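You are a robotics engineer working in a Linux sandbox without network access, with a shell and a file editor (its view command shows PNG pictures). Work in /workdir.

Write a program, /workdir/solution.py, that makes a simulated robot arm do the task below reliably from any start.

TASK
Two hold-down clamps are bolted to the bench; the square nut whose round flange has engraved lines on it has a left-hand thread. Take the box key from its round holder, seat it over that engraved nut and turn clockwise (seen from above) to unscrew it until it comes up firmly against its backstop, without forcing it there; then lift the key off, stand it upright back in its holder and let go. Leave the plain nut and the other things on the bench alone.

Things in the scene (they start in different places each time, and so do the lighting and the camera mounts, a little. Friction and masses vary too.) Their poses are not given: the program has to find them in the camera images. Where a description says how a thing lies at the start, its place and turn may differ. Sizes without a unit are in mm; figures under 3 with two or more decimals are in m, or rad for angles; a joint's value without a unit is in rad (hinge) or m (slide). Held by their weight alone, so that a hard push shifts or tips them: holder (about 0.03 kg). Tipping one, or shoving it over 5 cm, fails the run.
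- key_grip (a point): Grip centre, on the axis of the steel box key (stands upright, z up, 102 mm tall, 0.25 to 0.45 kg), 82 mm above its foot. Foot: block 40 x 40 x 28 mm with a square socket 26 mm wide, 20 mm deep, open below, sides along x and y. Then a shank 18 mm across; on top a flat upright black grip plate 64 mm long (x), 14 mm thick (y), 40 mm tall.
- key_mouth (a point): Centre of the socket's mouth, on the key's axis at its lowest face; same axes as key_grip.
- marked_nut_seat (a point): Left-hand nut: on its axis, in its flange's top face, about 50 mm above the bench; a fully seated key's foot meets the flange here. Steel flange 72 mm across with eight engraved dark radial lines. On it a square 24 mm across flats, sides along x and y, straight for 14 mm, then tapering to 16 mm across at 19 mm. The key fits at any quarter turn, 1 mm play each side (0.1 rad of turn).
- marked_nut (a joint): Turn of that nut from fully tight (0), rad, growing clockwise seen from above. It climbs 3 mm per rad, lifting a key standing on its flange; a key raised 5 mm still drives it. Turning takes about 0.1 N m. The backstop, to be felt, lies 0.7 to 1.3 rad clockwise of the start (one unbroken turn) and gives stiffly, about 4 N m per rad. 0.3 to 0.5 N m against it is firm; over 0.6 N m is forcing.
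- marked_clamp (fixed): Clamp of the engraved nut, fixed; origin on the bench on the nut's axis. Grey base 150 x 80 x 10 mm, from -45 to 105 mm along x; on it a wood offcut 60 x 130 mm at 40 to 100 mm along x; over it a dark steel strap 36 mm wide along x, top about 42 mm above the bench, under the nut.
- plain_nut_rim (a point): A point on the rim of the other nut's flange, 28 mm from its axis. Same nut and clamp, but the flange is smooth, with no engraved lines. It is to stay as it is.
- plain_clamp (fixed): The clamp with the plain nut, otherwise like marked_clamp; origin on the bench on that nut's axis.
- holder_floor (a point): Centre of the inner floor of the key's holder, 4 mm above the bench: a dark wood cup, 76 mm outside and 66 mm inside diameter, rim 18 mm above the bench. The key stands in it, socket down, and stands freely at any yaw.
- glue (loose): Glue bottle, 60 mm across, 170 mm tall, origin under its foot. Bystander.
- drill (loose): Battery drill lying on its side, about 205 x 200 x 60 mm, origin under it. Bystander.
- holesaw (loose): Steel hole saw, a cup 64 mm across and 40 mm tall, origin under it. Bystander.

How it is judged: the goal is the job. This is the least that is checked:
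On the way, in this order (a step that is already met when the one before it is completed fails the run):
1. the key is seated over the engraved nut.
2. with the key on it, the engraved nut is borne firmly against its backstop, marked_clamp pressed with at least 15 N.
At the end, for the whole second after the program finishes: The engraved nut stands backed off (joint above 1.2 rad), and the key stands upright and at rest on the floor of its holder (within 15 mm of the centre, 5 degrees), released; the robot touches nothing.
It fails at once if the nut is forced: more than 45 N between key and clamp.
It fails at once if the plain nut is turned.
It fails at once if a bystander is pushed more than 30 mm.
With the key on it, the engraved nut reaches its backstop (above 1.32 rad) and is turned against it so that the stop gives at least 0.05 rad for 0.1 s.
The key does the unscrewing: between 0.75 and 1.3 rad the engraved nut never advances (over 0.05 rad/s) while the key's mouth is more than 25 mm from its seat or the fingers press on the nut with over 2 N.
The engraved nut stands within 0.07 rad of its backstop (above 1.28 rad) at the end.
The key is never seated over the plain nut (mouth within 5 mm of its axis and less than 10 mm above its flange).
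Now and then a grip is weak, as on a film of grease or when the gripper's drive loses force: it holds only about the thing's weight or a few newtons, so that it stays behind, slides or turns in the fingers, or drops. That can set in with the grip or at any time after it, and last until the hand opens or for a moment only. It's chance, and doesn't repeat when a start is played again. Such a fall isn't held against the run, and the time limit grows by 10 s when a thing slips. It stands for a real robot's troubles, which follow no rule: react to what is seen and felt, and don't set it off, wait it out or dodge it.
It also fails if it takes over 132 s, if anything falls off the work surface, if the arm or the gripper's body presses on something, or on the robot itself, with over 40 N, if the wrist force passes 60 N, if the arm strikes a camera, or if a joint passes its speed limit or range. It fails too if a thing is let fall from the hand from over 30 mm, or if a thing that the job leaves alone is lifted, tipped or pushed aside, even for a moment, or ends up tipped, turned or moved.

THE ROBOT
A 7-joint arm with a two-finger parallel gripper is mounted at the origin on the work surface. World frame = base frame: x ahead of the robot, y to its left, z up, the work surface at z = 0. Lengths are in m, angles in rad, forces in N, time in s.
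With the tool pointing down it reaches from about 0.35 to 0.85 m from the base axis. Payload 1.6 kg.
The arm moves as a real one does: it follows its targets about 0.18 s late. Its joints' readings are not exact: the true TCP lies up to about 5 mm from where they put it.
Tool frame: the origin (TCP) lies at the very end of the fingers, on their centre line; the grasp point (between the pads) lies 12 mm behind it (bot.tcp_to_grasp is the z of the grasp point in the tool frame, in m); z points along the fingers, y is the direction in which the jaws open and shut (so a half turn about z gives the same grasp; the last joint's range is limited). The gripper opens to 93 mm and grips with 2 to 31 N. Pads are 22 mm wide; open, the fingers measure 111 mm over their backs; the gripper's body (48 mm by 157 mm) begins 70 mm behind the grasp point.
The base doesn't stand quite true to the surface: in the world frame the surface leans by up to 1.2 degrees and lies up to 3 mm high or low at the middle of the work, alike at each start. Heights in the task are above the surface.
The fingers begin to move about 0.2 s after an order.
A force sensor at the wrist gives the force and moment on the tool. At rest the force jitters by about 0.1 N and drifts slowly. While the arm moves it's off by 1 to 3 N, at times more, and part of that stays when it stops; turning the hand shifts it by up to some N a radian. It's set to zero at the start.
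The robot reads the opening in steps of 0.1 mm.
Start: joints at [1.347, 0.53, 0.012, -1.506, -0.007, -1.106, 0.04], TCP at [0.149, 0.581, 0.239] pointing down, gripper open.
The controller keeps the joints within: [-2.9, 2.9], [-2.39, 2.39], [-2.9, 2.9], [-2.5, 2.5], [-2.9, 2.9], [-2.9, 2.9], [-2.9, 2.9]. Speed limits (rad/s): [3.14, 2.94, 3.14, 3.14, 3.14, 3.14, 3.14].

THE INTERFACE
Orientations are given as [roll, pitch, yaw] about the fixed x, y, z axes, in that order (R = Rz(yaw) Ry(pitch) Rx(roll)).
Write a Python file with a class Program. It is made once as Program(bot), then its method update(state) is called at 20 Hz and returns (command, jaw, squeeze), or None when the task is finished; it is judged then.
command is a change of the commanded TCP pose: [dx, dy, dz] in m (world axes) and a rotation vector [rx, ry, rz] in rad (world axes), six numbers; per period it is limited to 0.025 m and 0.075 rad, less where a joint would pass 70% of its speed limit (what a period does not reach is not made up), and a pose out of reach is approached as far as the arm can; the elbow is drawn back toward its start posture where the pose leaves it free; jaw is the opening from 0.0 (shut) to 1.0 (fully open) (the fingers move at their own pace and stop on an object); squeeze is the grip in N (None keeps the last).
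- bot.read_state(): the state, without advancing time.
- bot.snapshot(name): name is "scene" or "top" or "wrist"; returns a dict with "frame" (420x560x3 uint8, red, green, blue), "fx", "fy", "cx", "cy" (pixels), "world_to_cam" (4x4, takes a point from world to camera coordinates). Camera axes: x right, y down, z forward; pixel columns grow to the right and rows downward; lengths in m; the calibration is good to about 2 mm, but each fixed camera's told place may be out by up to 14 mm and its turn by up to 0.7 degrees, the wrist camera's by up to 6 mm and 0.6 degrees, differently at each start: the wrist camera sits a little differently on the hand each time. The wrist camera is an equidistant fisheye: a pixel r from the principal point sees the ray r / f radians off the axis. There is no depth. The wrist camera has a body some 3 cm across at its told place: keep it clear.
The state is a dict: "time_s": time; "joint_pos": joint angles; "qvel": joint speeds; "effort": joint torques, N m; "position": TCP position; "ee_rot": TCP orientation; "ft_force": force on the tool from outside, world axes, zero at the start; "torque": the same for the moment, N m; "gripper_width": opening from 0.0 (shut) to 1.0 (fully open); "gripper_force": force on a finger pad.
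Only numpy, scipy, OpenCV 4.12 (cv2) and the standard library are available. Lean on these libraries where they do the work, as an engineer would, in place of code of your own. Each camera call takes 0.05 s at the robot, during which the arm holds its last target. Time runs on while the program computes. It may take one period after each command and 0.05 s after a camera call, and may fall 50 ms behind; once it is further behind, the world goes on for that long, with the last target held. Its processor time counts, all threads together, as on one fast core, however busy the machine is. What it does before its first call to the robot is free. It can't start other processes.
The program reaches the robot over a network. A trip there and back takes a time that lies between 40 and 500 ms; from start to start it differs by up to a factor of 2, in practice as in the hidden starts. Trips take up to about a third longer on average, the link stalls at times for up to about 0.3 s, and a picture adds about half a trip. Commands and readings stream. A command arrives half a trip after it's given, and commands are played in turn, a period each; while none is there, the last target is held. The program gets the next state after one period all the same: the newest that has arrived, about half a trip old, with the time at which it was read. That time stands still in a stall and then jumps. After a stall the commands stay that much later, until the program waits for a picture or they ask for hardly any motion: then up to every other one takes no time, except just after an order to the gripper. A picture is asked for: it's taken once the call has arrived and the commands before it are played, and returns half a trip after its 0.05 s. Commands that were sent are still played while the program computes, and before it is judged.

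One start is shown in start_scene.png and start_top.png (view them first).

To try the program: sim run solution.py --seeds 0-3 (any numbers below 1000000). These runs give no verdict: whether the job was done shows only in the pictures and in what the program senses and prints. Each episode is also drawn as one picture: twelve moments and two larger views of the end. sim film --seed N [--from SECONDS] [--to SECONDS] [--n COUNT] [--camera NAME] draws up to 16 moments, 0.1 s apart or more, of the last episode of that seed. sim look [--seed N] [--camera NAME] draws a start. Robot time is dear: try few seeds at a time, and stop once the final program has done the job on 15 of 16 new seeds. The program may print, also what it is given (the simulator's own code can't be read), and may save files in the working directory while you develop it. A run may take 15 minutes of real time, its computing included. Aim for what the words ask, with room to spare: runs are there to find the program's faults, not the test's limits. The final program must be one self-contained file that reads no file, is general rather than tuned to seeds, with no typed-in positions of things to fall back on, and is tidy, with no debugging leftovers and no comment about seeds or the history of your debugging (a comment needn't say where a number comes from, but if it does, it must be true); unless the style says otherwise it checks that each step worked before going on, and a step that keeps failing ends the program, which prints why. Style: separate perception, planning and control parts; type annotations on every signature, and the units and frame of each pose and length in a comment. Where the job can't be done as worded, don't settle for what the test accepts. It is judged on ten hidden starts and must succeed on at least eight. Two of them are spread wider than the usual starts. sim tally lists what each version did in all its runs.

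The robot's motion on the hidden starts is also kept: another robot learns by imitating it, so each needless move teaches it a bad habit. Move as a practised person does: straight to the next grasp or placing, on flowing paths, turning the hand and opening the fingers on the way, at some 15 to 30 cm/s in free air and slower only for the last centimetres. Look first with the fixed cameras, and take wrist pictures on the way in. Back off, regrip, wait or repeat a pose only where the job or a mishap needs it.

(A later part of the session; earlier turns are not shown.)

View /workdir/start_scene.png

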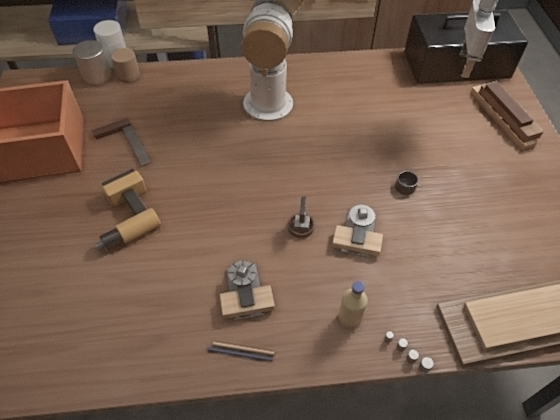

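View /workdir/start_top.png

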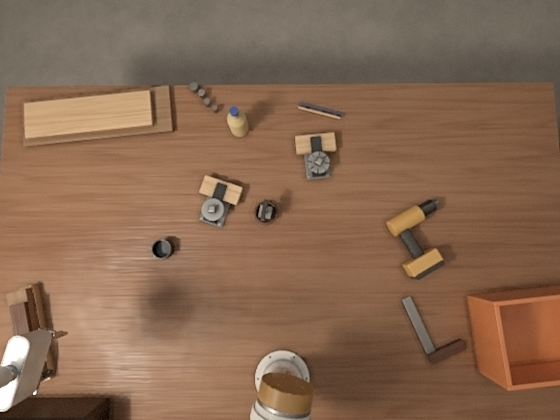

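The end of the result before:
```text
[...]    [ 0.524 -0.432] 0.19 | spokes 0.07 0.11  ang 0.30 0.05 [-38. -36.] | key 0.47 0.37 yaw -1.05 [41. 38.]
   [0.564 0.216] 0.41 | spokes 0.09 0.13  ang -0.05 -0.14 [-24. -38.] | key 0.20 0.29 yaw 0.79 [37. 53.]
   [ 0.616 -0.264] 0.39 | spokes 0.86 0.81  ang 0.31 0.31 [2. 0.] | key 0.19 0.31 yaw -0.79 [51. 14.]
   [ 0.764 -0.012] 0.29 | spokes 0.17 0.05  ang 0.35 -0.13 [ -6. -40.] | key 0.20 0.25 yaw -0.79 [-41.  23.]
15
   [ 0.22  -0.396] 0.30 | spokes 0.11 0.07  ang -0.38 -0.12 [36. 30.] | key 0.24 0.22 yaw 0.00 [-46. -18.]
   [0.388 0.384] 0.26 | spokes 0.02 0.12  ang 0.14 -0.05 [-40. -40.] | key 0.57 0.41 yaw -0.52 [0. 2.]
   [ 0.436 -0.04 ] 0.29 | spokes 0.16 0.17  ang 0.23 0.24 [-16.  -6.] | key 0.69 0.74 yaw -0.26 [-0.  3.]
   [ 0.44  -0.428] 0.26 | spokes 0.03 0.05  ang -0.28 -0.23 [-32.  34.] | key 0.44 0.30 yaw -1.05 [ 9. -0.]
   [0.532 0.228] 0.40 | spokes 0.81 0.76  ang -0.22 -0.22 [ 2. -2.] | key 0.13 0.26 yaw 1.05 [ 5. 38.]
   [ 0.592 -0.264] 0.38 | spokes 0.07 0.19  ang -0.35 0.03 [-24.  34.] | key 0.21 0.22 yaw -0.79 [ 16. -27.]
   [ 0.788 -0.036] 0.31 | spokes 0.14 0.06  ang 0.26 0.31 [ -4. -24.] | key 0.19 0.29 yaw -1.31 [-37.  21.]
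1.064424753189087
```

```bash
cd /workdir; sed '/^if __name__/,$d' dev/p1.py > dev/probe.py; cat >> dev/probe.py <<'E'
import pickle
class Program:
    def __init__(s,bot):
        s.bot=bot;s.log=[];s.pics=[];st=bot.read_state()
        s.c=np.array([*st['position'],st['ee_rot'][2]]);s.g=s.run()
    def go(s,t,T):
        a=s.c.copy();n=int(T*20)
        for i in range(1,n+1):
            u=i/n;w=a+(np.array(t)-a)*(3*u*u-2*u**3);d=w-s.c;s.c=w
            yield [*d[:3],0,0,d[3]]
        for i in range(6): yield [0]*6
    def pic(s):
        w=s.bot.snapshot('wrist');s.pics.append((w,s.bot.read_state(),s.c.copy()))
    def run(s):
        N,K=survey(View.of(s.bot.snapshot('top')),View.of(s.bot.snapshot('scene')))
        s.pic()
        yield from s.go([*K[1][:2],.145,K[2]],3);s.pic()
        for y in (0,-1.5,1.5):
            yield from s.go([*N[1][:2],.125,y],max(1.2,abs(y-s.c[3])*1.1));s.pic()
        pickle.dump(dict(pics=s.pics,log=s.log,N=N,K=K),open('dev/data/last.pkl','wb'))
    def update(s,st):
        s.log.append((st,s.c.copy()))
        c=next(s.g,None)
        return None if c is None else (c,1.0,None)
E
for s in 0 1 6 11; do sim run dev/probe.py --seeds $s | head -4; mv dev/data/last.pkl dev/data/p$s.pkl; done
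python3 -c "
import cv2,numpy as np,pickle
cv2.imwrite('/tmp/m.png',np.vstack([np.hstack([p[0]['frame'][...,::-1] for p in pickle.load(open(f'dev/data/p{i}.pkl','rb'))['pics'][1:4]]) for i in (0,1,6,11)]))"
```

View /tmp/m.png

```text
seed 0: ran (17.39 s, 1.19 s of it while the program computed)
  peaks (forces smoothed over 0.04 s; joint_speed as a share of its limit): {'wrist_N': 0.5, 'joint_speed': 0.38}
seed 0 drawn, picture: /workdir/pics/film_17_0.png
1 run
seed 1: ran (18.39 s, 0.66 s of it while the program computed)
  peaks (forces smoothed over 0.04 s; joint_speed as a share of its limit): {'wrist_N': 0.66, 'joint_speed': 0.37}
seed 1 drawn, picture: /workdir/pics/film_18_1.png
1 run
seed 6: ran (17.23 s, 1.12 s of it while the program computed)
  peaks (forces smoothed over 0.04 s; joint_speed as a share of its limit): {'wrist_N': 0.85, 'joint_speed': 0.38}
seed 6 drawn, picture: /workdir/pics/film_19_6.png
1 run
seed 11: ran (18.88 s, 1.35 s of it while the program computed)
  peaks (forces smoothed over 0.04 s; joint_speed as a share of its limit): {'wrist_N': 0.76, 'joint_speed': 0.36}
seed 11 drawn, picture: /workdir/pics/film_20_11.png
1 run
```

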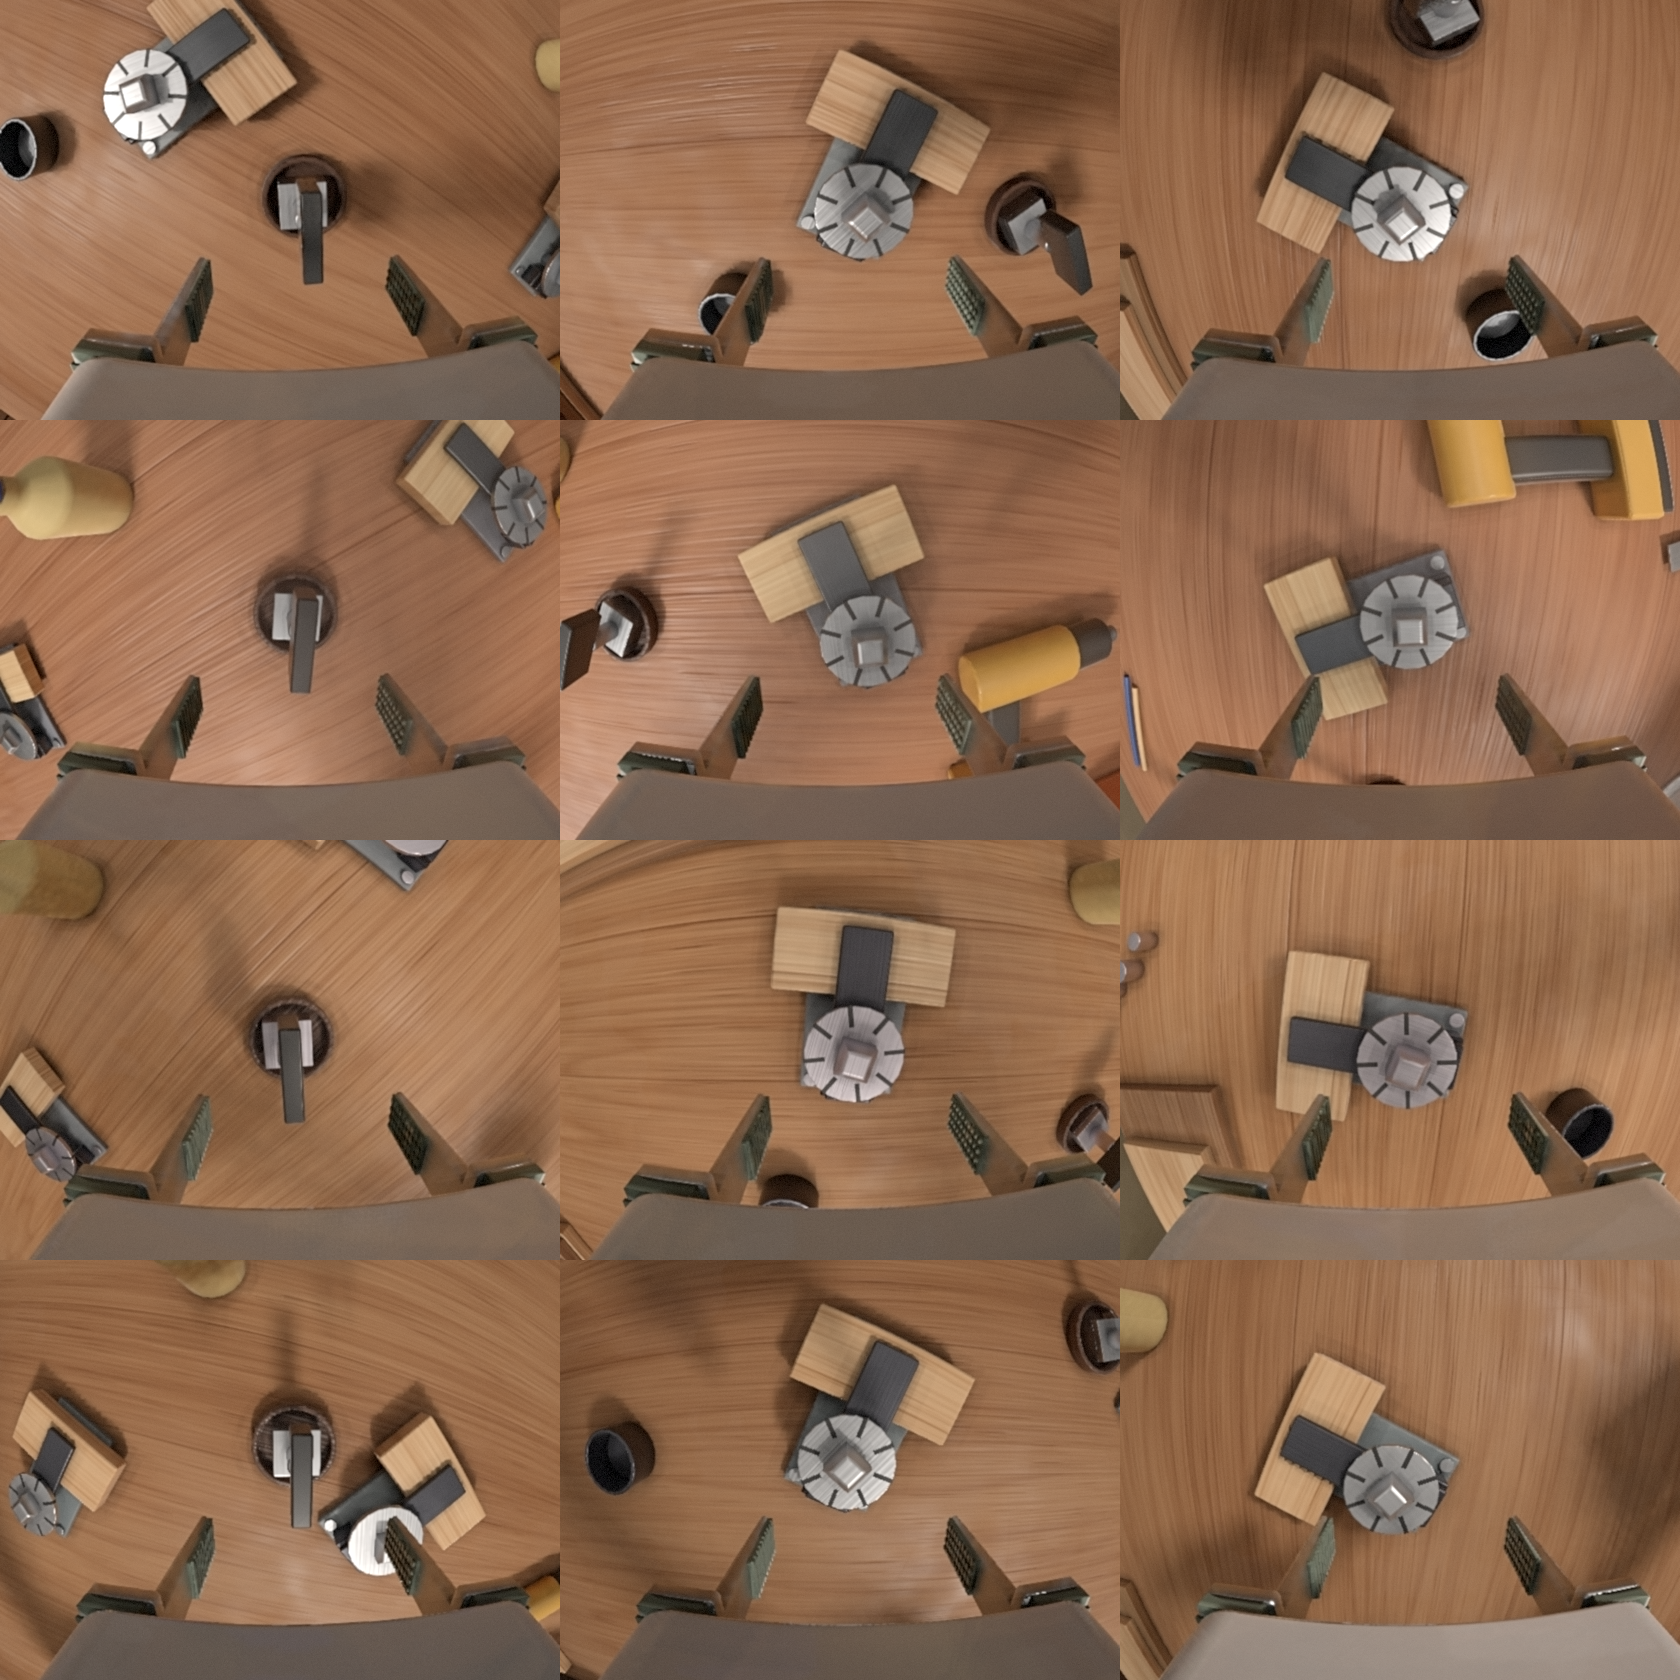

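```bash
cd /workdir; cat > dev/a1.py <<'E'
import sys;sys.path.insert(0,'dev')
from p1 import *
import pickle
np.set_printoptions(precision=4,suppress=True,linewidth=170)
rows=[]
for i in (0,1,6,11):
    d=pickle.load(open(f'dev/data/p{i}.pkl','rb'));r=[]
    for w,st,c in d['pics'][2:]:
        v=View.of(w,True)
        a=spokes(v,d['N'][1],.02,.001)
        print(i,a,'cmd',c,'meas',st['position'],st['ee_rot'])
        r.append(v.colours(apply(pose(a[1],a[2]),grid(np.zeros(3),.04,.0002)))[:400,:400,::-1])
    r[2]=cv2.resize(d['pics'][1][0]['frame'][135:295,215:375,::-1],(400,400),interpolation=cv2.INTER_CUBIC)
    rows.append(np.vstack(r))
cv2.imwrite('/tmp/m.png',np.hstack(rows))
for st,c in d['log'][::4]: print('%.2f'%st['time_s'],c,st['position'],'%.3f'%st['ee_rot'][2],st['ft_force'].round(2),st['torque'].round(3))
E
python3 dev/a1.py
```

View /tmp/m.png

```text
0 (np.float32(0.6017087), array([0.4985, 0.2805, 0.05  ]), np.float32(0.3923908)) cmd [0.4955 0.2895 0.125  0.    ] meas [0.496  0.2901 0.1257] [-3.1408 -0.0007  0.0003]
0 (np.float32(0.5912661), array([0.5045, 0.2875, 0.05  ]), np.float32(0.39213026)) cmd [ 0.4955  0.2895  0.125  -1.5   ] meas [0.4957 0.2898 0.1255] [-3.1414  0.0008 -1.5   ]
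0 (np.float32(0.6627135), array([0.5075, 0.2755, 0.05  ]), np.float32(0.38650003)) cmd [0.4955 0.2895 0.125  1.5   ] meas [0.4955 0.2897 0.1252] [3.1415 0.0004 1.5003]
1 (np.float32(0.6407127), array([ 0.52 , -0.321,  0.05 ]), np.float32(-0.26269856)) cmd [ 0.524 -0.31   0.125  0.   ] meas [ 0.5242 -0.3092  0.1251] [-3.1415  0.0003  0.0011]
1 (np.float32(0.64042234), array([ 0.529, -0.32 ,  0.05 ]), np.float32(-0.26514882)) cmd [ 0.524 -0.31   0.125 -1.5  ] meas [ 0.5242 -0.3099  0.1255] [-3.1412 -0.0002 -1.5003]
1 (np.float32(0.615036), array([ 0.52, -0.33,  0.05]), np.float32(-0.2650586)) cmd [ 0.524 -0.31   0.125  1.5  ] meas [ 0.5242 -0.3096  0.1252] [-3.1414  0.0001  1.5004]
6 (np.float32(0.615197), array([0.6265, 0.3095, 0.05  ]), np.float32(0.12732615)) cmd [0.6245 0.3105 0.125  0.    ] meas [0.6244 0.3107 0.1255] [ 3.1415 -0.0002  0.0004]
6 (np.float32(0.6565308), array([0.6285, 0.3155, 0.05  ]), np.float32(0.12456961)) cmd [ 0.6245  0.3105  0.125  -1.5   ] meas [0.6247 0.3108 0.1255] [-3.1414  0.0006 -1.5   ]
6 (np.float32(0.60957533), array([0.6325, 0.3065, 0.05  ]), np.float32(0.122198746)) cmd [0.6245 0.3105 0.125  1.5   ] meas [0.6246 0.3108 0.1253] [3.1413 0.0003 1.5003]
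11 (np.float32(0.56856644), array([0.4395, 0.1705, 0.05  ]), np.float32(0.39178306)) cmd [0.4275 0.1665 0.125  0.    ] meas [0.4277 0.1665 0.1253] [ 3.1416 -0.0001 -0.0006]
11 (np.float32(0.6434051), array([0.4435, 0.1785, 0.05  ]), np.float32(-0.39151022)) cmd [ 0.4275  0.1665  0.125  -1.5   ] meas [0.4277 0.1667 0.1254] [-3.1412  0.0003 -1.5003]
11 (np.float32(0.6175636), array([0.4475, 0.1665, 0.05  ]), np.float32(0.3888944)) cmd [0.4275 0.1665 0.125  1.5   ] meas [0.4275 0.1669 0.1252] [-3.1416 -0.0001  1.5006]
0.00 [0.1488 0.581  0.2383 1.32  ] [0.1488 0.581  0.2383] 1.320 [0. 0. 0.] [ 0.001 -0.005 -0.003]
3.63 [0.1539 0.5725 0.2371 1.3065] [0.1488 0.581  0.2383] 1.320 [-0.16  0.03 -0.11] [0.004 0.001 0.006]
3.91 [0.1682 0.5484 0.2338 1.2686] [0.1488 0.581  0.2383] 1.320 [ 0.01 -0.09  0.01] [ 0.008 -0.002  0.001]
4.08 [0.1904 0.5113 0.2286 1.2099] [0.1488 0.581  0.2383] 1.320 [-0.03 -0.07  0.09] [ 0.    -0.002 -0.001]
4.31 [0.219  0.4635 0.2219 1.1344] [0.1496 0.5792 0.238 ] 1.317 [-0.3   0.05 -0.26] [ 0.032  0.021 -0.003]
4.49 [0.2526 0.4074 0.2141 1.0457] [0.1584 0.565  0.2359] 1.295 [-0.    0.08 -0.04] [0.019 0.016 0.002]
4.68 [0.2897 0.3453 0.2055 0.9475] [0.1748 0.5382 0.2328] 1.252 [-0.06  0.18 -0.11] [0.02  0.006 0.002]
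4.90 [0.3289 0.2796 0.1963 0.8437] [0.2004 0.4958 0.227 ] 1.186 [-1.02  0.69 -0.16] [0.013 0.005 0.013]
5.10 [0.3689 0.2127 0.187  0.7381] [0.2308 0.4453 0.2202] 1.106 [-1.35  0.27  0.77] [ 0.011  0.008 -0.003]
5.31 [0.4081 0.147  0.1778 0.6343] [0.2673 0.3846 0.2119] 1.010 [-0.68 -0.    0.48] [0.005 0.002 0.007]
5.51 [0.4453 0.0849 0.1692 0.5361] [0.3052 0.3213 0.2031] 0.910 [ 0.25  0.8  -0.17] [0.    0.007 0.006]
5.67 [0.4788 0.0288 0.1614 0.4474] [0.3364 0.2692 0.1961] 0.827 [-0.95 -0.08 -1.28] [-0.005 -0.001  0.009]
5.91 [ 0.5074 -0.019   0.1547  0.3719] [0.3837 0.1888 0.185 ] 0.699 [ 0.3   1.46 -0.2 ] [-0.008 -0.005  0.009]
6.03 [ 0.5296 -0.0561  0.1495  0.3132] [0.4072 0.148  0.1789] 0.634 [-0.54 -1.09 -0.95] [-0.01  -0.003  0.004]
6.31 [ 0.5439 -0.0802  0.1462  0.2753] [0.4573 0.0641 0.1673] 0.500 [-0.63  0.19 -0.4 ] [-0.009 -0.005  0.006]
6.47 [ 0.549  -0.0887  0.145   0.2618] [0.4838 0.0185 0.1611] 0.428 [-1.88  0.77 -0.65] [-0.018 -0.014  0.014]
6.69 [ 0.549  -0.0887  0.145   0.2618] [ 0.5127 -0.0307  0.1541] 0.351 [-0.39  0.21 -0.38] [-0.03  -0.011 -0.002]
7.76 [ 0.5466 -0.0837  0.1446  0.2566] [ 0.5493 -0.0884  0.1455] 0.262 [-0.58  0.22  0.36] [-0.011 -0.002  0.006]
7.96 [ 0.53   -0.0488  0.1419  0.2209] [ 0.5492 -0.0884  0.1454] 0.262 [-0.58  0.17 -0.21] [-0.011 -0.003  0.006]
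8.12 [0.5033 0.0073 0.1375 0.1633] [ 0.5492 -0.0884  0.1454] 0.262 [-0.51  0.22  0.31] [-0.006 -0.002  0.002]
8.34 [0.4732 0.0705 0.1325 0.0985] [ 0.548  -0.0871  0.1446] 0.257 [-0.58 -0.29  0.07] [-0.035 -0.014  0.011]
8.56 [0.4465 0.1266 0.1281 0.0409] [ 0.5368 -0.0627  0.1425] 0.232 [-0.29 -0.83  0.24] [-0.044 -0.021  0.011]
8.76 [0.4299 0.1615 0.1254 0.0052] [ 0.5142 -0.0137  0.1392] 0.184 [-0.77  0.24  0.23] [-0.025 -0.006 -0.   ]
8.93 [0.4275 0.1665 0.125  0.    ] [0.4903 0.0372 0.1355] 0.134 [-0.74 -0.61  1.5 ] [-0.001 -0.005  0.004]
9.15 [0.4275 0.1665 0.125  0.    ] [0.4596 0.1012 0.1307] 0.071 [-0.34 -0.56  0.15] [ 0.    -0.     0.007]
10.17 [ 0.4275  0.1665  0.125  -0.0608] [0.4277 0.1666 0.1252] -0.000 [-0.79  0.56  0.61] [-0.007 -0.013  0.013]
10.41 [ 0.4275  0.1665  0.125  -0.2217] [0.4277 0.1666 0.1252] -0.000 [-0.71  0.6   0.36] [-0.007 -0.01   0.008]
10.62 [ 0.4275  0.1665  0.125  -0.4508] [0.4277 0.1666 0.1252] -0.001 [-0.47  0.52  0.63] [-0.009 -0.01   0.018]
10.78 [ 0.4275  0.1665  0.125  -0.7159] [0.4276 0.1668 0.1252] -0.018 [-0.85  0.41 -0.05] [ 0.    -0.007  0.008]
11.03 [ 0.4275  0.1665  0.125  -0.9851] [0.4271 0.1664 0.1254] -0.162 [-0.4   0.93  0.36] [-0.005 -0.007  0.01 ]
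11.22 [ 0.4275  0.1665  0.125  -1.2261] [0.4271 0.1664 0.1253] -0.355 [-0.9   0.58  0.62] [-0.007 -0.003  0.008]
11.42 [ 0.4275  0.1665  0.125  -1.4071] [0.427  0.1663 0.1252] -0.593 [-1.37  0.75 -0.23] [-0.009 -0.006  0.01 ]
11.62 [ 0.4275  0.1665  0.125  -1.496 ] [0.4271 0.1662 0.1251] -0.866 [-0.29  1.21  0.36] [-0.012 -0.003  0.   ]
11.82 [ 0.4275  0.1665  0.125  -1.5   ] [0.427  0.1664 0.1251] -1.083 [0.29 0.71 0.27] [-0.006  0.002  0.014]
12.88 [ 0.4275  0.1665  0.125  -1.498 ] [0.4277 0.1666 0.1254] -1.500 [-0.05  1.43 -0.1 ] [-0.017 -0.004  0.002]
13.06 [ 0.4275  0.1665  0.125  -1.451 ] [0.4277 0.1668 0.1253] -1.500 [ 0.24  1.73 -0.  ] [-0.015  0.003  0.005]
13.28 [ 0.4275  0.1665  0.125  -1.3479] [0.4276 0.1668 0.1253] -1.500 [0.08 1.63 0.04] [-0.011  0.004  0.004]
13.47 [ 0.4275  0.1665  0.125  -1.1967] [0.4277 0.1666 0.125 ] -1.499 [ 0.05  1.57 -0.19] [-0.013  0.001  0.014]
13.61 [ 0.4275  0.1665  0.125  -1.0054] [0.4276 0.1666 0.1249] -1.495 [-0.43  1.44 -0.05] [-0.008 -0.003  0.004]
13.88 [ 0.4275  0.1665  0.125  -0.7821] [0.4276 0.1668 0.1252] -1.423 [ 0.47  1.59 -0.12] [-0.013  0.002  0.006]
14.07 [ 0.4275  0.1665  0.125  -0.5348] [0.4276 0.1667 0.1253] -1.308 [-0.17  1.31  0.63] [-0.015 -0.004  0.009]
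14.28 [ 0.4275  0.1665  0.125  -0.2714] [0.4276 0.1668 0.1253] -1.148 [-0.34  1.51 -0.16] [-0.016 -0.007  0.004]
14.47 [0.4275 0.1665 0.125  0.    ] [0.4276 0.1668 0.1253] -0.949 [-0.35  1.45  0.27] [-0.009  0.     0.006]
14.68 [0.4275 0.1665 0.125  0.2714] [0.4276 0.1668 0.1254] -0.721 [-0.83  1.22  0.88] [-0.009 -0.002  0.007]
14.88 [0.4275 0.1665 0.125  0.5348] [0.4276 0.1668 0.1254] -0.459 [-0.86  2.23  0.24] [-0.004 -0.003  0.013]
15.06 [0.4275 0.1665 0.125  0.7821] [0.4276 0.1668 0.1254] -0.227 [-1.02  0.97  0.49] [-0.009 -0.005  0.013]
15.25 [0.4275 0.1665 0.125  1.0054] [0.4276 0.1668 0.1254] 0.032 [-0.77  1.01 -0.4 ] [-0.01  -0.002  0.008]
15.46 [0.4275 0.1665 0.125  1.1967] [0.4277 0.1668 0.1255] 0.313 [-1.25 -0.09 -0.19] [-0.005 -0.008  0.011]
15.68 [0.4275 0.1665 0.125  1.3479] [0.4277 0.1668 0.1255] 0.605 [-0.    0.43  0.3 ] [-0.002 -0.002  0.011]
15.88 [0.4275 0.1665 0.125  1.451 ] [0.4277 0.1668 0.1255] 0.845 [-0.77 -0.61  0.79] [-0.007 -0.006  0.008]
16.07 [0.4275 0.1665 0.125  1.498 ] [0.4277 0.1668 0.1255] 1.043 [ 0.15 -0.13  0.48] [0.001 0.001 0.002]
16.28 [0.4275 0.1665 0.125  1.5   ] [0.4278 0.1668 0.1255] 1.239 [ 0.44 -0.47  0.05] [-0.001  0.001 -0.001]
[ WARN:0@0.867] global loadsave.cpp:1063 imwrite_ Unsupported depth image for selected encoder is fallbacked to CV_8U.
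```

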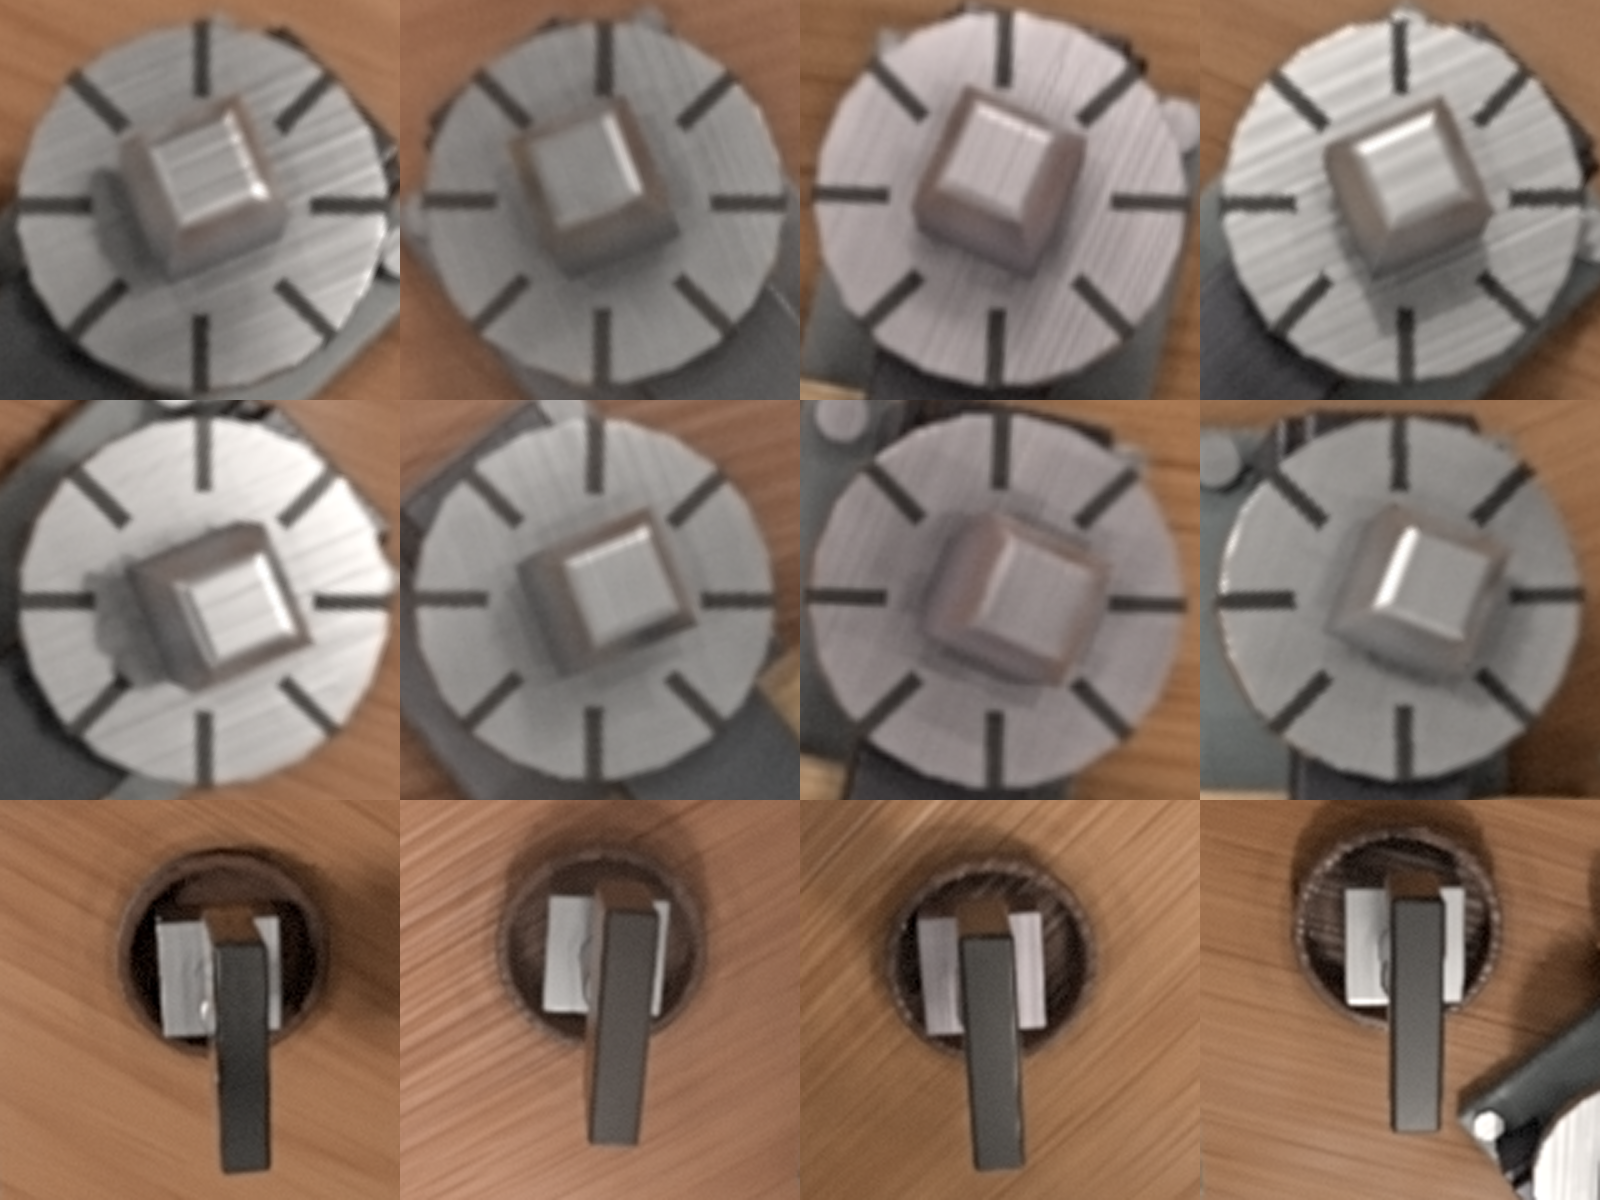

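```bash
cd /workdir; cat > dev/p2.py <<'E'
import sys;sys.path.insert(0,'dev')
from p1 import *
from scipy.optimize import least_squares
def twist(v):
    T=np.eye(4);T[:3,:3]=cv2.Rodrigues(np.asarray(v[3:],float))[0];T[:3,3]=v[:3];return T
def seg(a,b,pol=0,step=.002):
    a,b=np.array(a,float),np.array(b,float);L=np.linalg.norm(b-a);n=max(1,round(L/step))
    t=(np.arange(n)[:,None]+.5)/n
    return np.hstack([a+t*(b-a),np.tile((b-a)/L,(n,1)),np.full((n,1),pol)])
def moved(T,E): return np.hstack([apply(T,E[:,:3]),E[:,3:6]@T[:3,:3].T,E[:,6:]])
def flange(r0=.022,R=.036,w=.0015):
    a=ring(R,0,64)
    one=np.vstack([seg([r0+.001,w,0],[.035,w,0],1),seg([.035,-w,0],[r0+.001,-w,0],1),seg([r0,-.0008,0],[r0,.0008,0],1,.0005)]+[seg(a[i],a[i+1],0,.004) for i in range(1,7)])
    return np.vstack([moved(pose([0,0,0],(k+.5)*np.pi/4),one) for k in range(8)])
def match(view,E,reach):
    uv=view.project(E[:,:3]);t=view.project(E[:,:3]+1e-4*E[:,3:6])-uv
    n=np.stack([t[:,1],-t[:,0]],1)/np.linalg.norm(t,axis=1)[:,None]
    s=np.arange(-reach-.5,reach+.51,.25)
    prof=view.at(uv[:,None]+s[:,None]*n[:,None])
    g=ndimage.gaussian_filter1d(prof,2.4,axis=1,order=1,mode='nearest')*4
    st=np.where(E[:,6:]>0,g.mean(-1),np.linalg.norm(g,axis=-1)/1.73)
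    pk=(st[:,1:-1]>=st[:,:-2])&(st[:,1:-1]>st[:,2:])
    sc=pk*st[:,1:-1]*np.exp(-.5*(s[1:-1]/reach)**2)
    k=sc.argmax(1)+1;i=np.arange(len(k));a,b,c=st[i,k-1],st[i,k],st[i,k+1]
    ok=sc.max(1)>3
    off=s[k]+.25*np.where(ok,.5*(a-c)/(a-2*b+c-1e-9),0)
    return uv+off[:,None]*n,n,ok
def fit(view,E,T,sig,reaches=(5,3,2)):
    x=np.zeros(6);sig=np.array(sig)
    for r in reaches:
        q,n,ok=match(view,moved(T@twist(x*sig),E),r)
        def res(x):
            e=((view.project(apply(T@twist(x*sig),E[ok,:3]))-q[ok])*n[ok]).sum(1);c=r/5
            return np.r_[np.sign(e)*c*np.sqrt(np.log1p((e/c)**2))/.7,x]
        x=least_squares(res,x,method='lm').x
    e=((view.project(apply(T@twist(x*sig),E[:,:3]))-q)*n).sum(1)
    return T@twist(x*sig),np.mean(ok&(abs(e)<.8)),np.where(ok,e,np.nan)
E
cat > dev/a2.py <<'E'
from p2 import *
import pickle
np.set_printoptions(precision=2,suppress=True,linewidth=170)
def tool(s):
    T=np.eye(4);T[:3,:3]=Rotation.from_euler('xyz',s['ee_rot']).as_matrix();T[:3,3]=s['position'];return T
ims=[];out={}
for i in (0,1,6,11):
    d=pickle.load(open(f'dev/data/p{i}.pkl','rb'))
    M=d['pics'][0][0]['world_to_cam']@tool(d['pics'][0][1])
    A=[];b=[]
    for w,st,c in d['pics'][2:]:
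        v=View.of(w,True);a=spokes(v,d['N'][1],.02,.001)
        T,q,e=fit(v,flange(),pose(a[1],a[2]+np.pi/8),[.01,.01,.01,.015,.015,.2])
        e=e.reshape(8,-1)
        H=np.linalg.inv(v.w2c)@M
        print(i,T[:3,3]*1e3,'tilt',T[:2,2]*57.3,'q %.2f'%q,np.array([np.nanmedian(e[:,s]) for s in(slice(0,12),slice(12,15),slice(15,None))]),(H[:3,3]-st['position'])*1e3)
        A.append(np.hstack([np.eye(2),-H[:2,:2]]));b.append(T[:2,3])
    x=np.linalg.lstsq(np.vstack(A),np.hstack(b))[0];print('  cam shift',x[2:]*1e3,'res',(np.vstack(A)@x-np.hstack(b))*1e3);out[i]=x[2:]
    v=replace(View.of(d['pics'][0][0],True),w2c=M@pose([-x[2],-x[3],0]))
    X,Z=np.meshgrid(np.arange(-.02,.02,.0001),np.arange(.01,-.05,-.0001))
    r=[]
    for y in(-.0465,.0465):
        im=v.colours(np.stack([X,X*0+y,Z],-1))[...,::-1].astype(np.uint8).copy()
        for u in(90,200,310):im[:,u]=(0,255,0)
        for u in(100,300,500):im[u]=(0,255,0)
        r.append(im)
    ims.append(np.vstack(r))
cv2.imwrite('/tmp/m.png',np.hstack(ims));pickle.dump(out,open('dev/data/shift.pkl','wb'))
E
python3 dev/a2.py
```

View /tmp/m.png

```text
0 [500.58 281.31  53.23] tilt [-0.45 -1.01] q 0.93 [-0.14 -0.58  0.24] [-0.99 -0.43 -0.94]
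0 [504.63 286.81  54.21] tilt [ 0.06 -0.26] q 0.96 [-0.08 -0.6   0.09] [-0.17  0.16 -0.49]
0 [506.66 276.82  52.65] tilt [-0.2  -0.33] q 0.95 [-0.16 -0.44  0.14] [ 0.16 -0.4   0.44]
  cam shift [ 5.11 -0.9 ] res [ 0.22 -0.23 -0.    0.22 -0.22  0.01]
1 [ 519.98 -320.64   48.45] tilt [-0.08 -0.43] q 0.97 [-0.16 -0.52  0.1 ] [-0.49  0.37 -0.14]
1 [ 528.51 -320.79   48.84] tilt [-0.02  0.07] q 0.97 [-0.15 -0.71  0.1 ] [ 0.58  0.36 -0.13]
1 [ 519.63 -329.46   48.99] tilt [ 0.05 -0.28] q 0.98 [-0.19 -0.66  0.1 ] [-0.26 -0.46  0.53]
  cam shift [4.36 4.54] res [ 0.04 -0.18  0.07  0.11 -0.1   0.07]
6 [628.27 309.71  56.13] tilt [ 0.14 -0.25] q 0.99 [-0.1  -0.62  0.12] [-0.74 -0.25 -0.76]
6 [629.09 312.01  58.09] tilt [-0.35  0.24] q 0.93 [-0.15 -0.78  0.06] [-0.07  0.47 -0.53]
6 [631.7  308.91  56.96] tilt [-0.11 -0.54] q 0.96 [-0.13 -0.71  0.09] [ 0.24 -0.44  0.55]
  cam shift [ 1.72 -1.2 ] res [ 0.36 -0.24 -0.07  0.29 -0.29 -0.04]
11 [439.23 170.92  49.45] tilt [-0.2   0.24] q 0.96 [-0.12 -0.68  0.08] [-0.01 -0.04  0.06]
11 [443.13 178.7   50.21] tilt [0.14 0.29] q 0.96 [-0.17 -0.72  0.11] [-0.14  0.51 -0.26]
11 [447.77 166.75  49.98] tilt [-0.34 -0.39] q 0.98 [-0.12 -0.61  0.07] [ 0.08 -0.51  0.24]
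  cam shift [ 6.16 -2.23] res [ 0.34 -0.18 -0.09  0.25 -0.26 -0.07]
```

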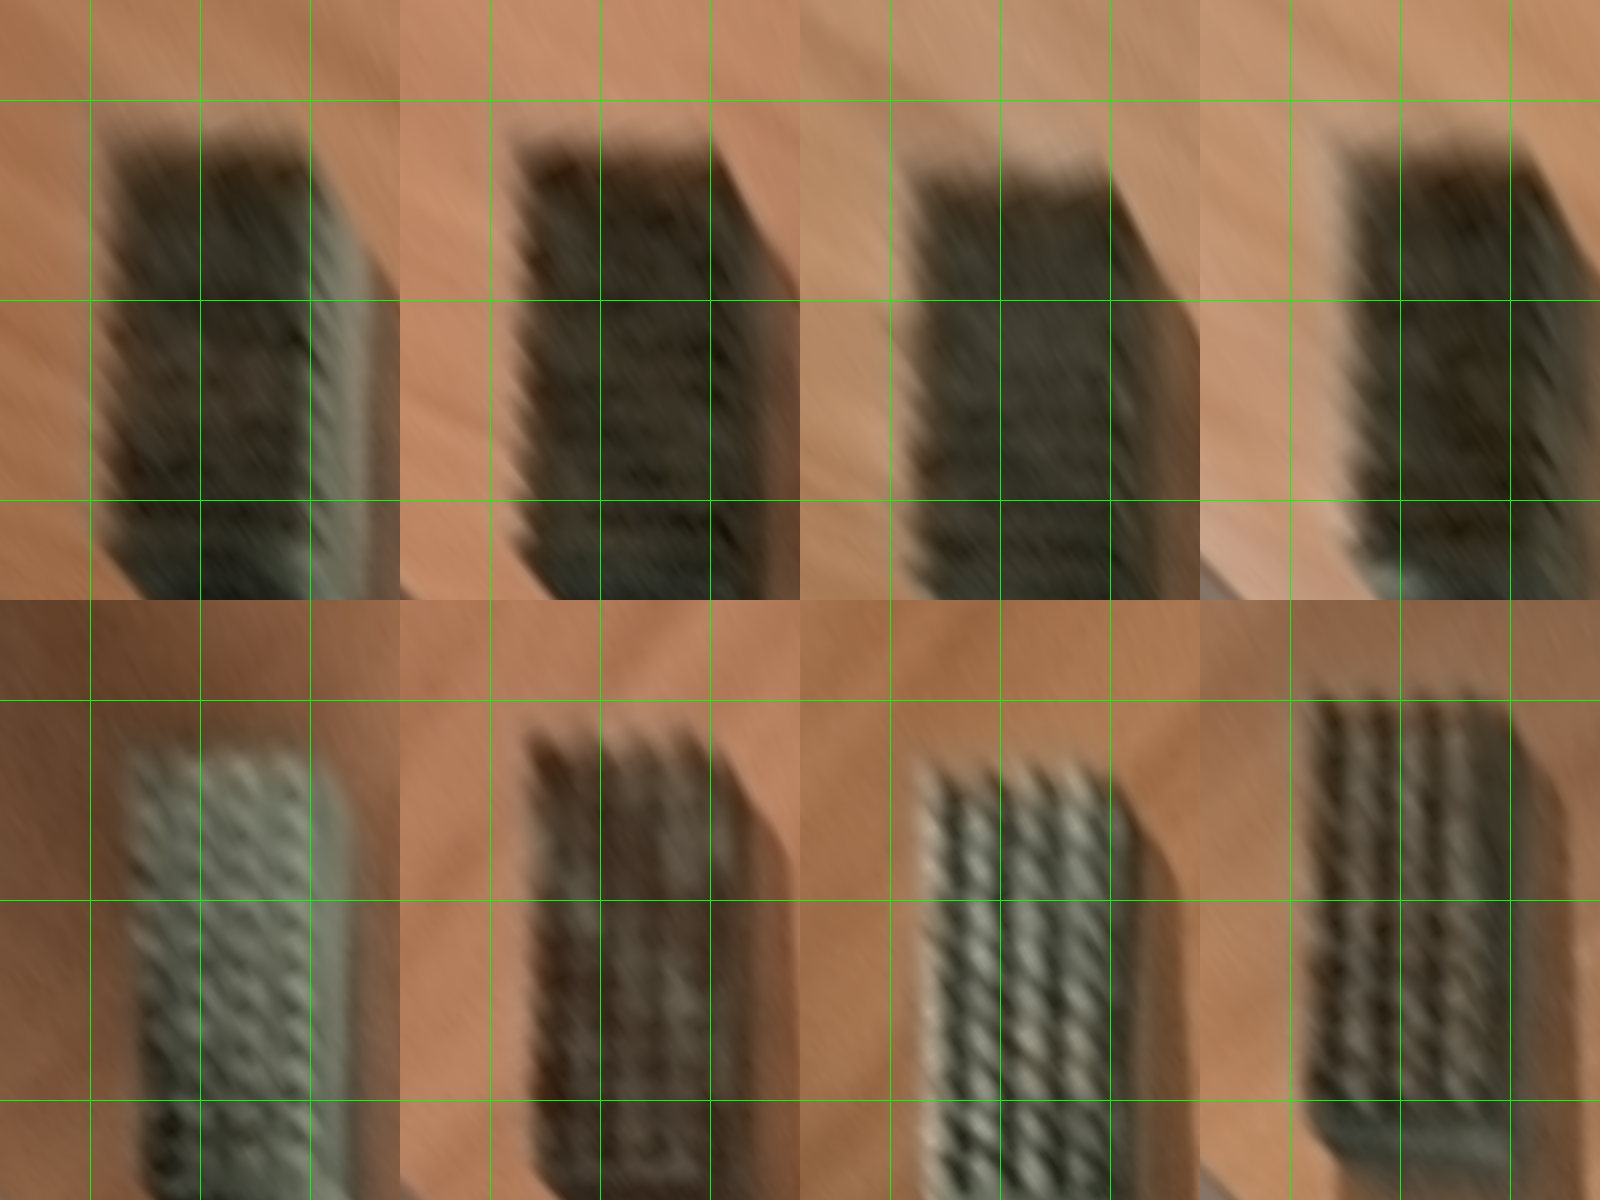

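```bash
cd /workdir; cat > dev/a3.py <<'E'
from p2 import *
import pickle
np.set_printoptions(precision=2,suppress=True,linewidth=170)
def tool(s):
    T=np.eye(4);T[:3,:3]=Rotation.from_euler('xyz',s['ee_rot']).as_matrix();T[:3,3]=s['position'];return T
def pads(g=.0465,xf=-.010,zt=0,zb=-.04,xn=.010,t=.004):
    E=[]
    for s in(-1,1):
        E+=[seg([-.008,s*g,zt],[.008,s*g,zt],0,.001),seg([xf,s*g,-.003],[xf,s*g,-.036],0,.0015),seg([xf,s*(g+.001),zb],[xf,s*(g+.003),zb],0,.0005),seg([xn,s*(g+.0005),zt],[xn,s*(g+.0025),zt],0,.0005)]
    return np.vstack(E)
sh=pickle.load(open('dev/data/shift.pkl','rb'));ims=[]
for i in (0,1,6,11):
    d=pickle.load(open(f'dev/data/p{i}.pkl','rb'))
    M=d['pics'][0][0]['world_to_cam']@tool(d['pics'][0][1])
    print(i,'shift from turning',sh[i]*1e3)
    for k,(w,st,c) in enumerate(d['pics']):
        m=np.linalg.inv(w['world_to_cam']@tool(st))
        v=replace(View.of(w,True),w2c=M);E=pads()
        im=cv2.GaussianBlur(v.image,None,1);G=np.sqrt((cv2.Sobel(im,-1,1,0)**2+cv2.Sobel(im,-1,0,1)**2).sum(-1));gv=replace(v,image=np.dstack([np.minimum(G,150)]*3))
        S=np.vstack([grid(np.array([0,0,z]),.009,.0005).reshape(-1,3) for z in np.arange(-.008,.0081,.002)])
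        s=S[gv.colours(S[:,None]+E[:,:3])[...,0].mean(1).argmax()]
        T,q,e=fit(v,E,pose(s),[.01,.01,.01,.001,.001,.01],(3,2))
        print('  mount',m[:3,3]*1e3,Rotation.from_matrix(m[:3,:3]@M[:3,:3]).as_rotvec()*1e3,'pads',T[:3,3]*1e3,'yaw %.1f q %.2f'%(T[1,0]*1e3,q),np.array([np.nanmedian(x) for h in e.reshape(2,-1) for x in np.split(h,[16,38,42])]))
        if k==1:
            o=cv2.resize(w['frame'][240:350,150:450,::-1],None,fx=5,fy=5,interpolation=cv2.INTER_CUBIC)
            for u in v.project(apply(T,E[:,:3])):cv2.circle(o,tuple(((u-[150,240]+.5)*5).astype(int)),1,(0,255,255),-1)
            ims.append(np.hstack([o[:,:400],o[:,-400:]]))
cv2.imwrite('/tmp/m.png',np.vstack([np.hstack(ims[:2]),np.hstack(ims[2:])]))
E
python3 dev/a3.py 2>&1 | grep -v -i warn
```

View /tmp/m.png

```text
0 shift from turning [ 5.11 -0.9 ]
  mount [  79.53  -10.28 -151.95] [ 0. -0.  0.] pads [-3.02  1.11 -5.33] yaw -7.6 q 0.76 [ 0.04  0.05 -1.88 -0.03 -0.22 -1.    1.68  0.34]
  mount [  79.28  -10.74 -151.43] [ 0.3  -1.19 -0.49] pads [-2.65  1.2  -5.83] yaw -12.9 q 0.87 [ 0.07  0.14 -1.67 -0.26 -0.4  -0.13  1.75  0.77]
  mount [  78.74  -10.22 -150.88] [-1.28 -1.49 -2.22] pads [-2.24  1.78 -7.22] yaw -14.0 q 0.75 [-0.28 -0.64  0.11  0.34 -0.21 -0.13  0.8  -0.25]
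  mount [  79.21  -10.42 -151.52] [-0.52  0.78 -2.84] pads [-2.61  0.92 -6.58] yaw -5.2 q 0.73 [ 0.92  0.13 -1.02 -0.07 -0.03  0.03  0.03 -0.17]
  mount [  79.12  -10.03 -152.41] [-0.41  0.24  1.59] pads [-2.93  1.01 -5.  ] yaw -12.3 q 0.88 [-0.02  0.05 -1.88 -0.15 -0.06 -0.14 -0.63  0.6 ]
1 shift from turning [4.36 4.54]
  mount [  79.53  -10.28 -151.96] [0. 0. 0.] pads [-1.74 -4.55 -5.18] yaw -8.5 q 0.86 [ 0.13  0.15 -1.55 -0.42 -0.28 -0.17  1.74  0.82]
  mount [  79.01  -10.73 -151.53] [-0.41 -1.19 -1.11] pads [-1.17 -4.34 -5.99] yaw -8.1 q 0.76 [ 0.14  0.3  -1.63 -0.67 -0.87 -0.08  1.83  0.32]
  mount [  79.12  -10.38 -151.79] [ 0.28 -0.3   2.93] pads [-1.19 -4.11 -6.97] yaw -3.6 q 0.86 [ 0.2   0.23 -0.33 -0.18 -0.25  0.02  0.1  -1.2 ]
  mount [  79.19  -11.14 -151.82] [ 0.01 -0.12 -3.34] pads [-1.61 -4.6  -4.95] yaw -6.3 q 0.82 [ 0.14  0.16 -1.99 -1.   -0.29 -0.13  1.94  1.04]
  mount [  79.14  -10.46 -152.44] [-0.57 -0.48  1.74] pads [-1.5  -4.33 -5.86] yaw -5.4 q 0.63 [ 0.13  0.13 -1.4  -1.94 -0.31 -1.01  1.35 -0.39]
6 shift from turning [ 1.72 -1.2 ]
  mount [  79.53  -10.28 -151.95] [-0. -0.  0.] pads [  1.3    1.67 -10.08] yaw -8.1 q 0.90 [ 0.14  0.12 -0.07 -0.47 -0.17 -0.12  0.67 -0.33]
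  mount [  79.32  -10.66 -151.67] [-0.65 -0.04 -1.  ] pads [ 0.94  1.03 -8.74] yaw -7.2 q 0.78 [ 0.38  0.18 -2.33 -0.92 -0.18 -0.06  2.04  1.27]
  mount [  78.94  -10.03 -151.11] [-0.76 -0.96  1.45] pads [  1.38   1.69 -10.19] yaw 5.0 q 0.72 [ 0.24  0.22 -1.84 -1.69 -0.84 -0.22  0.83  0.83]
  mount [  78.95  -10.56 -151.45] [-0.5   0.49 -3.01] pads [ 0.37  1.28 -8.2 ] yaw -10.0 q 0.87 [ 0.14  0.1  -1.74 -0.26 -0.25 -0.08  1.97  1.29]
  mount [  79.08   -9.97 -152.52] [-0.61  0.3   1.65] pads [ 1.13  1.22 -8.19] yaw -20.4 q 0.82 [ 0.07  0.05 -2.09 -0.75 -0.1  -0.15  0.85  2.25]
11 shift from turning [ 6.16 -2.23]
  mount [  79.52  -10.27 -151.97] [-0.  0. -0.] pads [-3.57  1.15 -3.56] yaw -3.2 q 0.67 [ 1.16  0.12 -0.58 -0.04 -0.43 -0.38  1.65  1.3 ]
  mount [  79.05  -11.02 -151.35] [ 0.62 -1.36 -0.62] pads [-3.47  1.12 -3.58] yaw -0.0 q 0.68 [ 1.47  0.1  -1.29 -0.16 -0.25 -0.21  1.68  1.46]
  mount [  79.51  -10.37 -152.02] [ 0.06 -0.08 -1.97] pads [-3.44  0.89 -3.96] yaw -2.0 q 0.66 [ 1.55  0.06 -1.29  0.05 -0.24 -0.18  1.14  1.2 ]
  mount [  78.94  -10.51 -151.72] [-0.41  0.17 -3.52] pads [-4.84  1.67 -1.96] yaw -2.9 q 0.77 [ 0.27  0.57 -0.63 -0.55 -0.2  -0.29  1.8   0.69]
  mount [  79.07  -10.08 -152.19] [-0.45 -0.14  1.87] pads [-3.34  1.51 -2.91] yaw -3.1 q 0.79 [ 0.22  0.15 -1.84 -0.94 -0.55 -0.07  0.09  1.93]
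```

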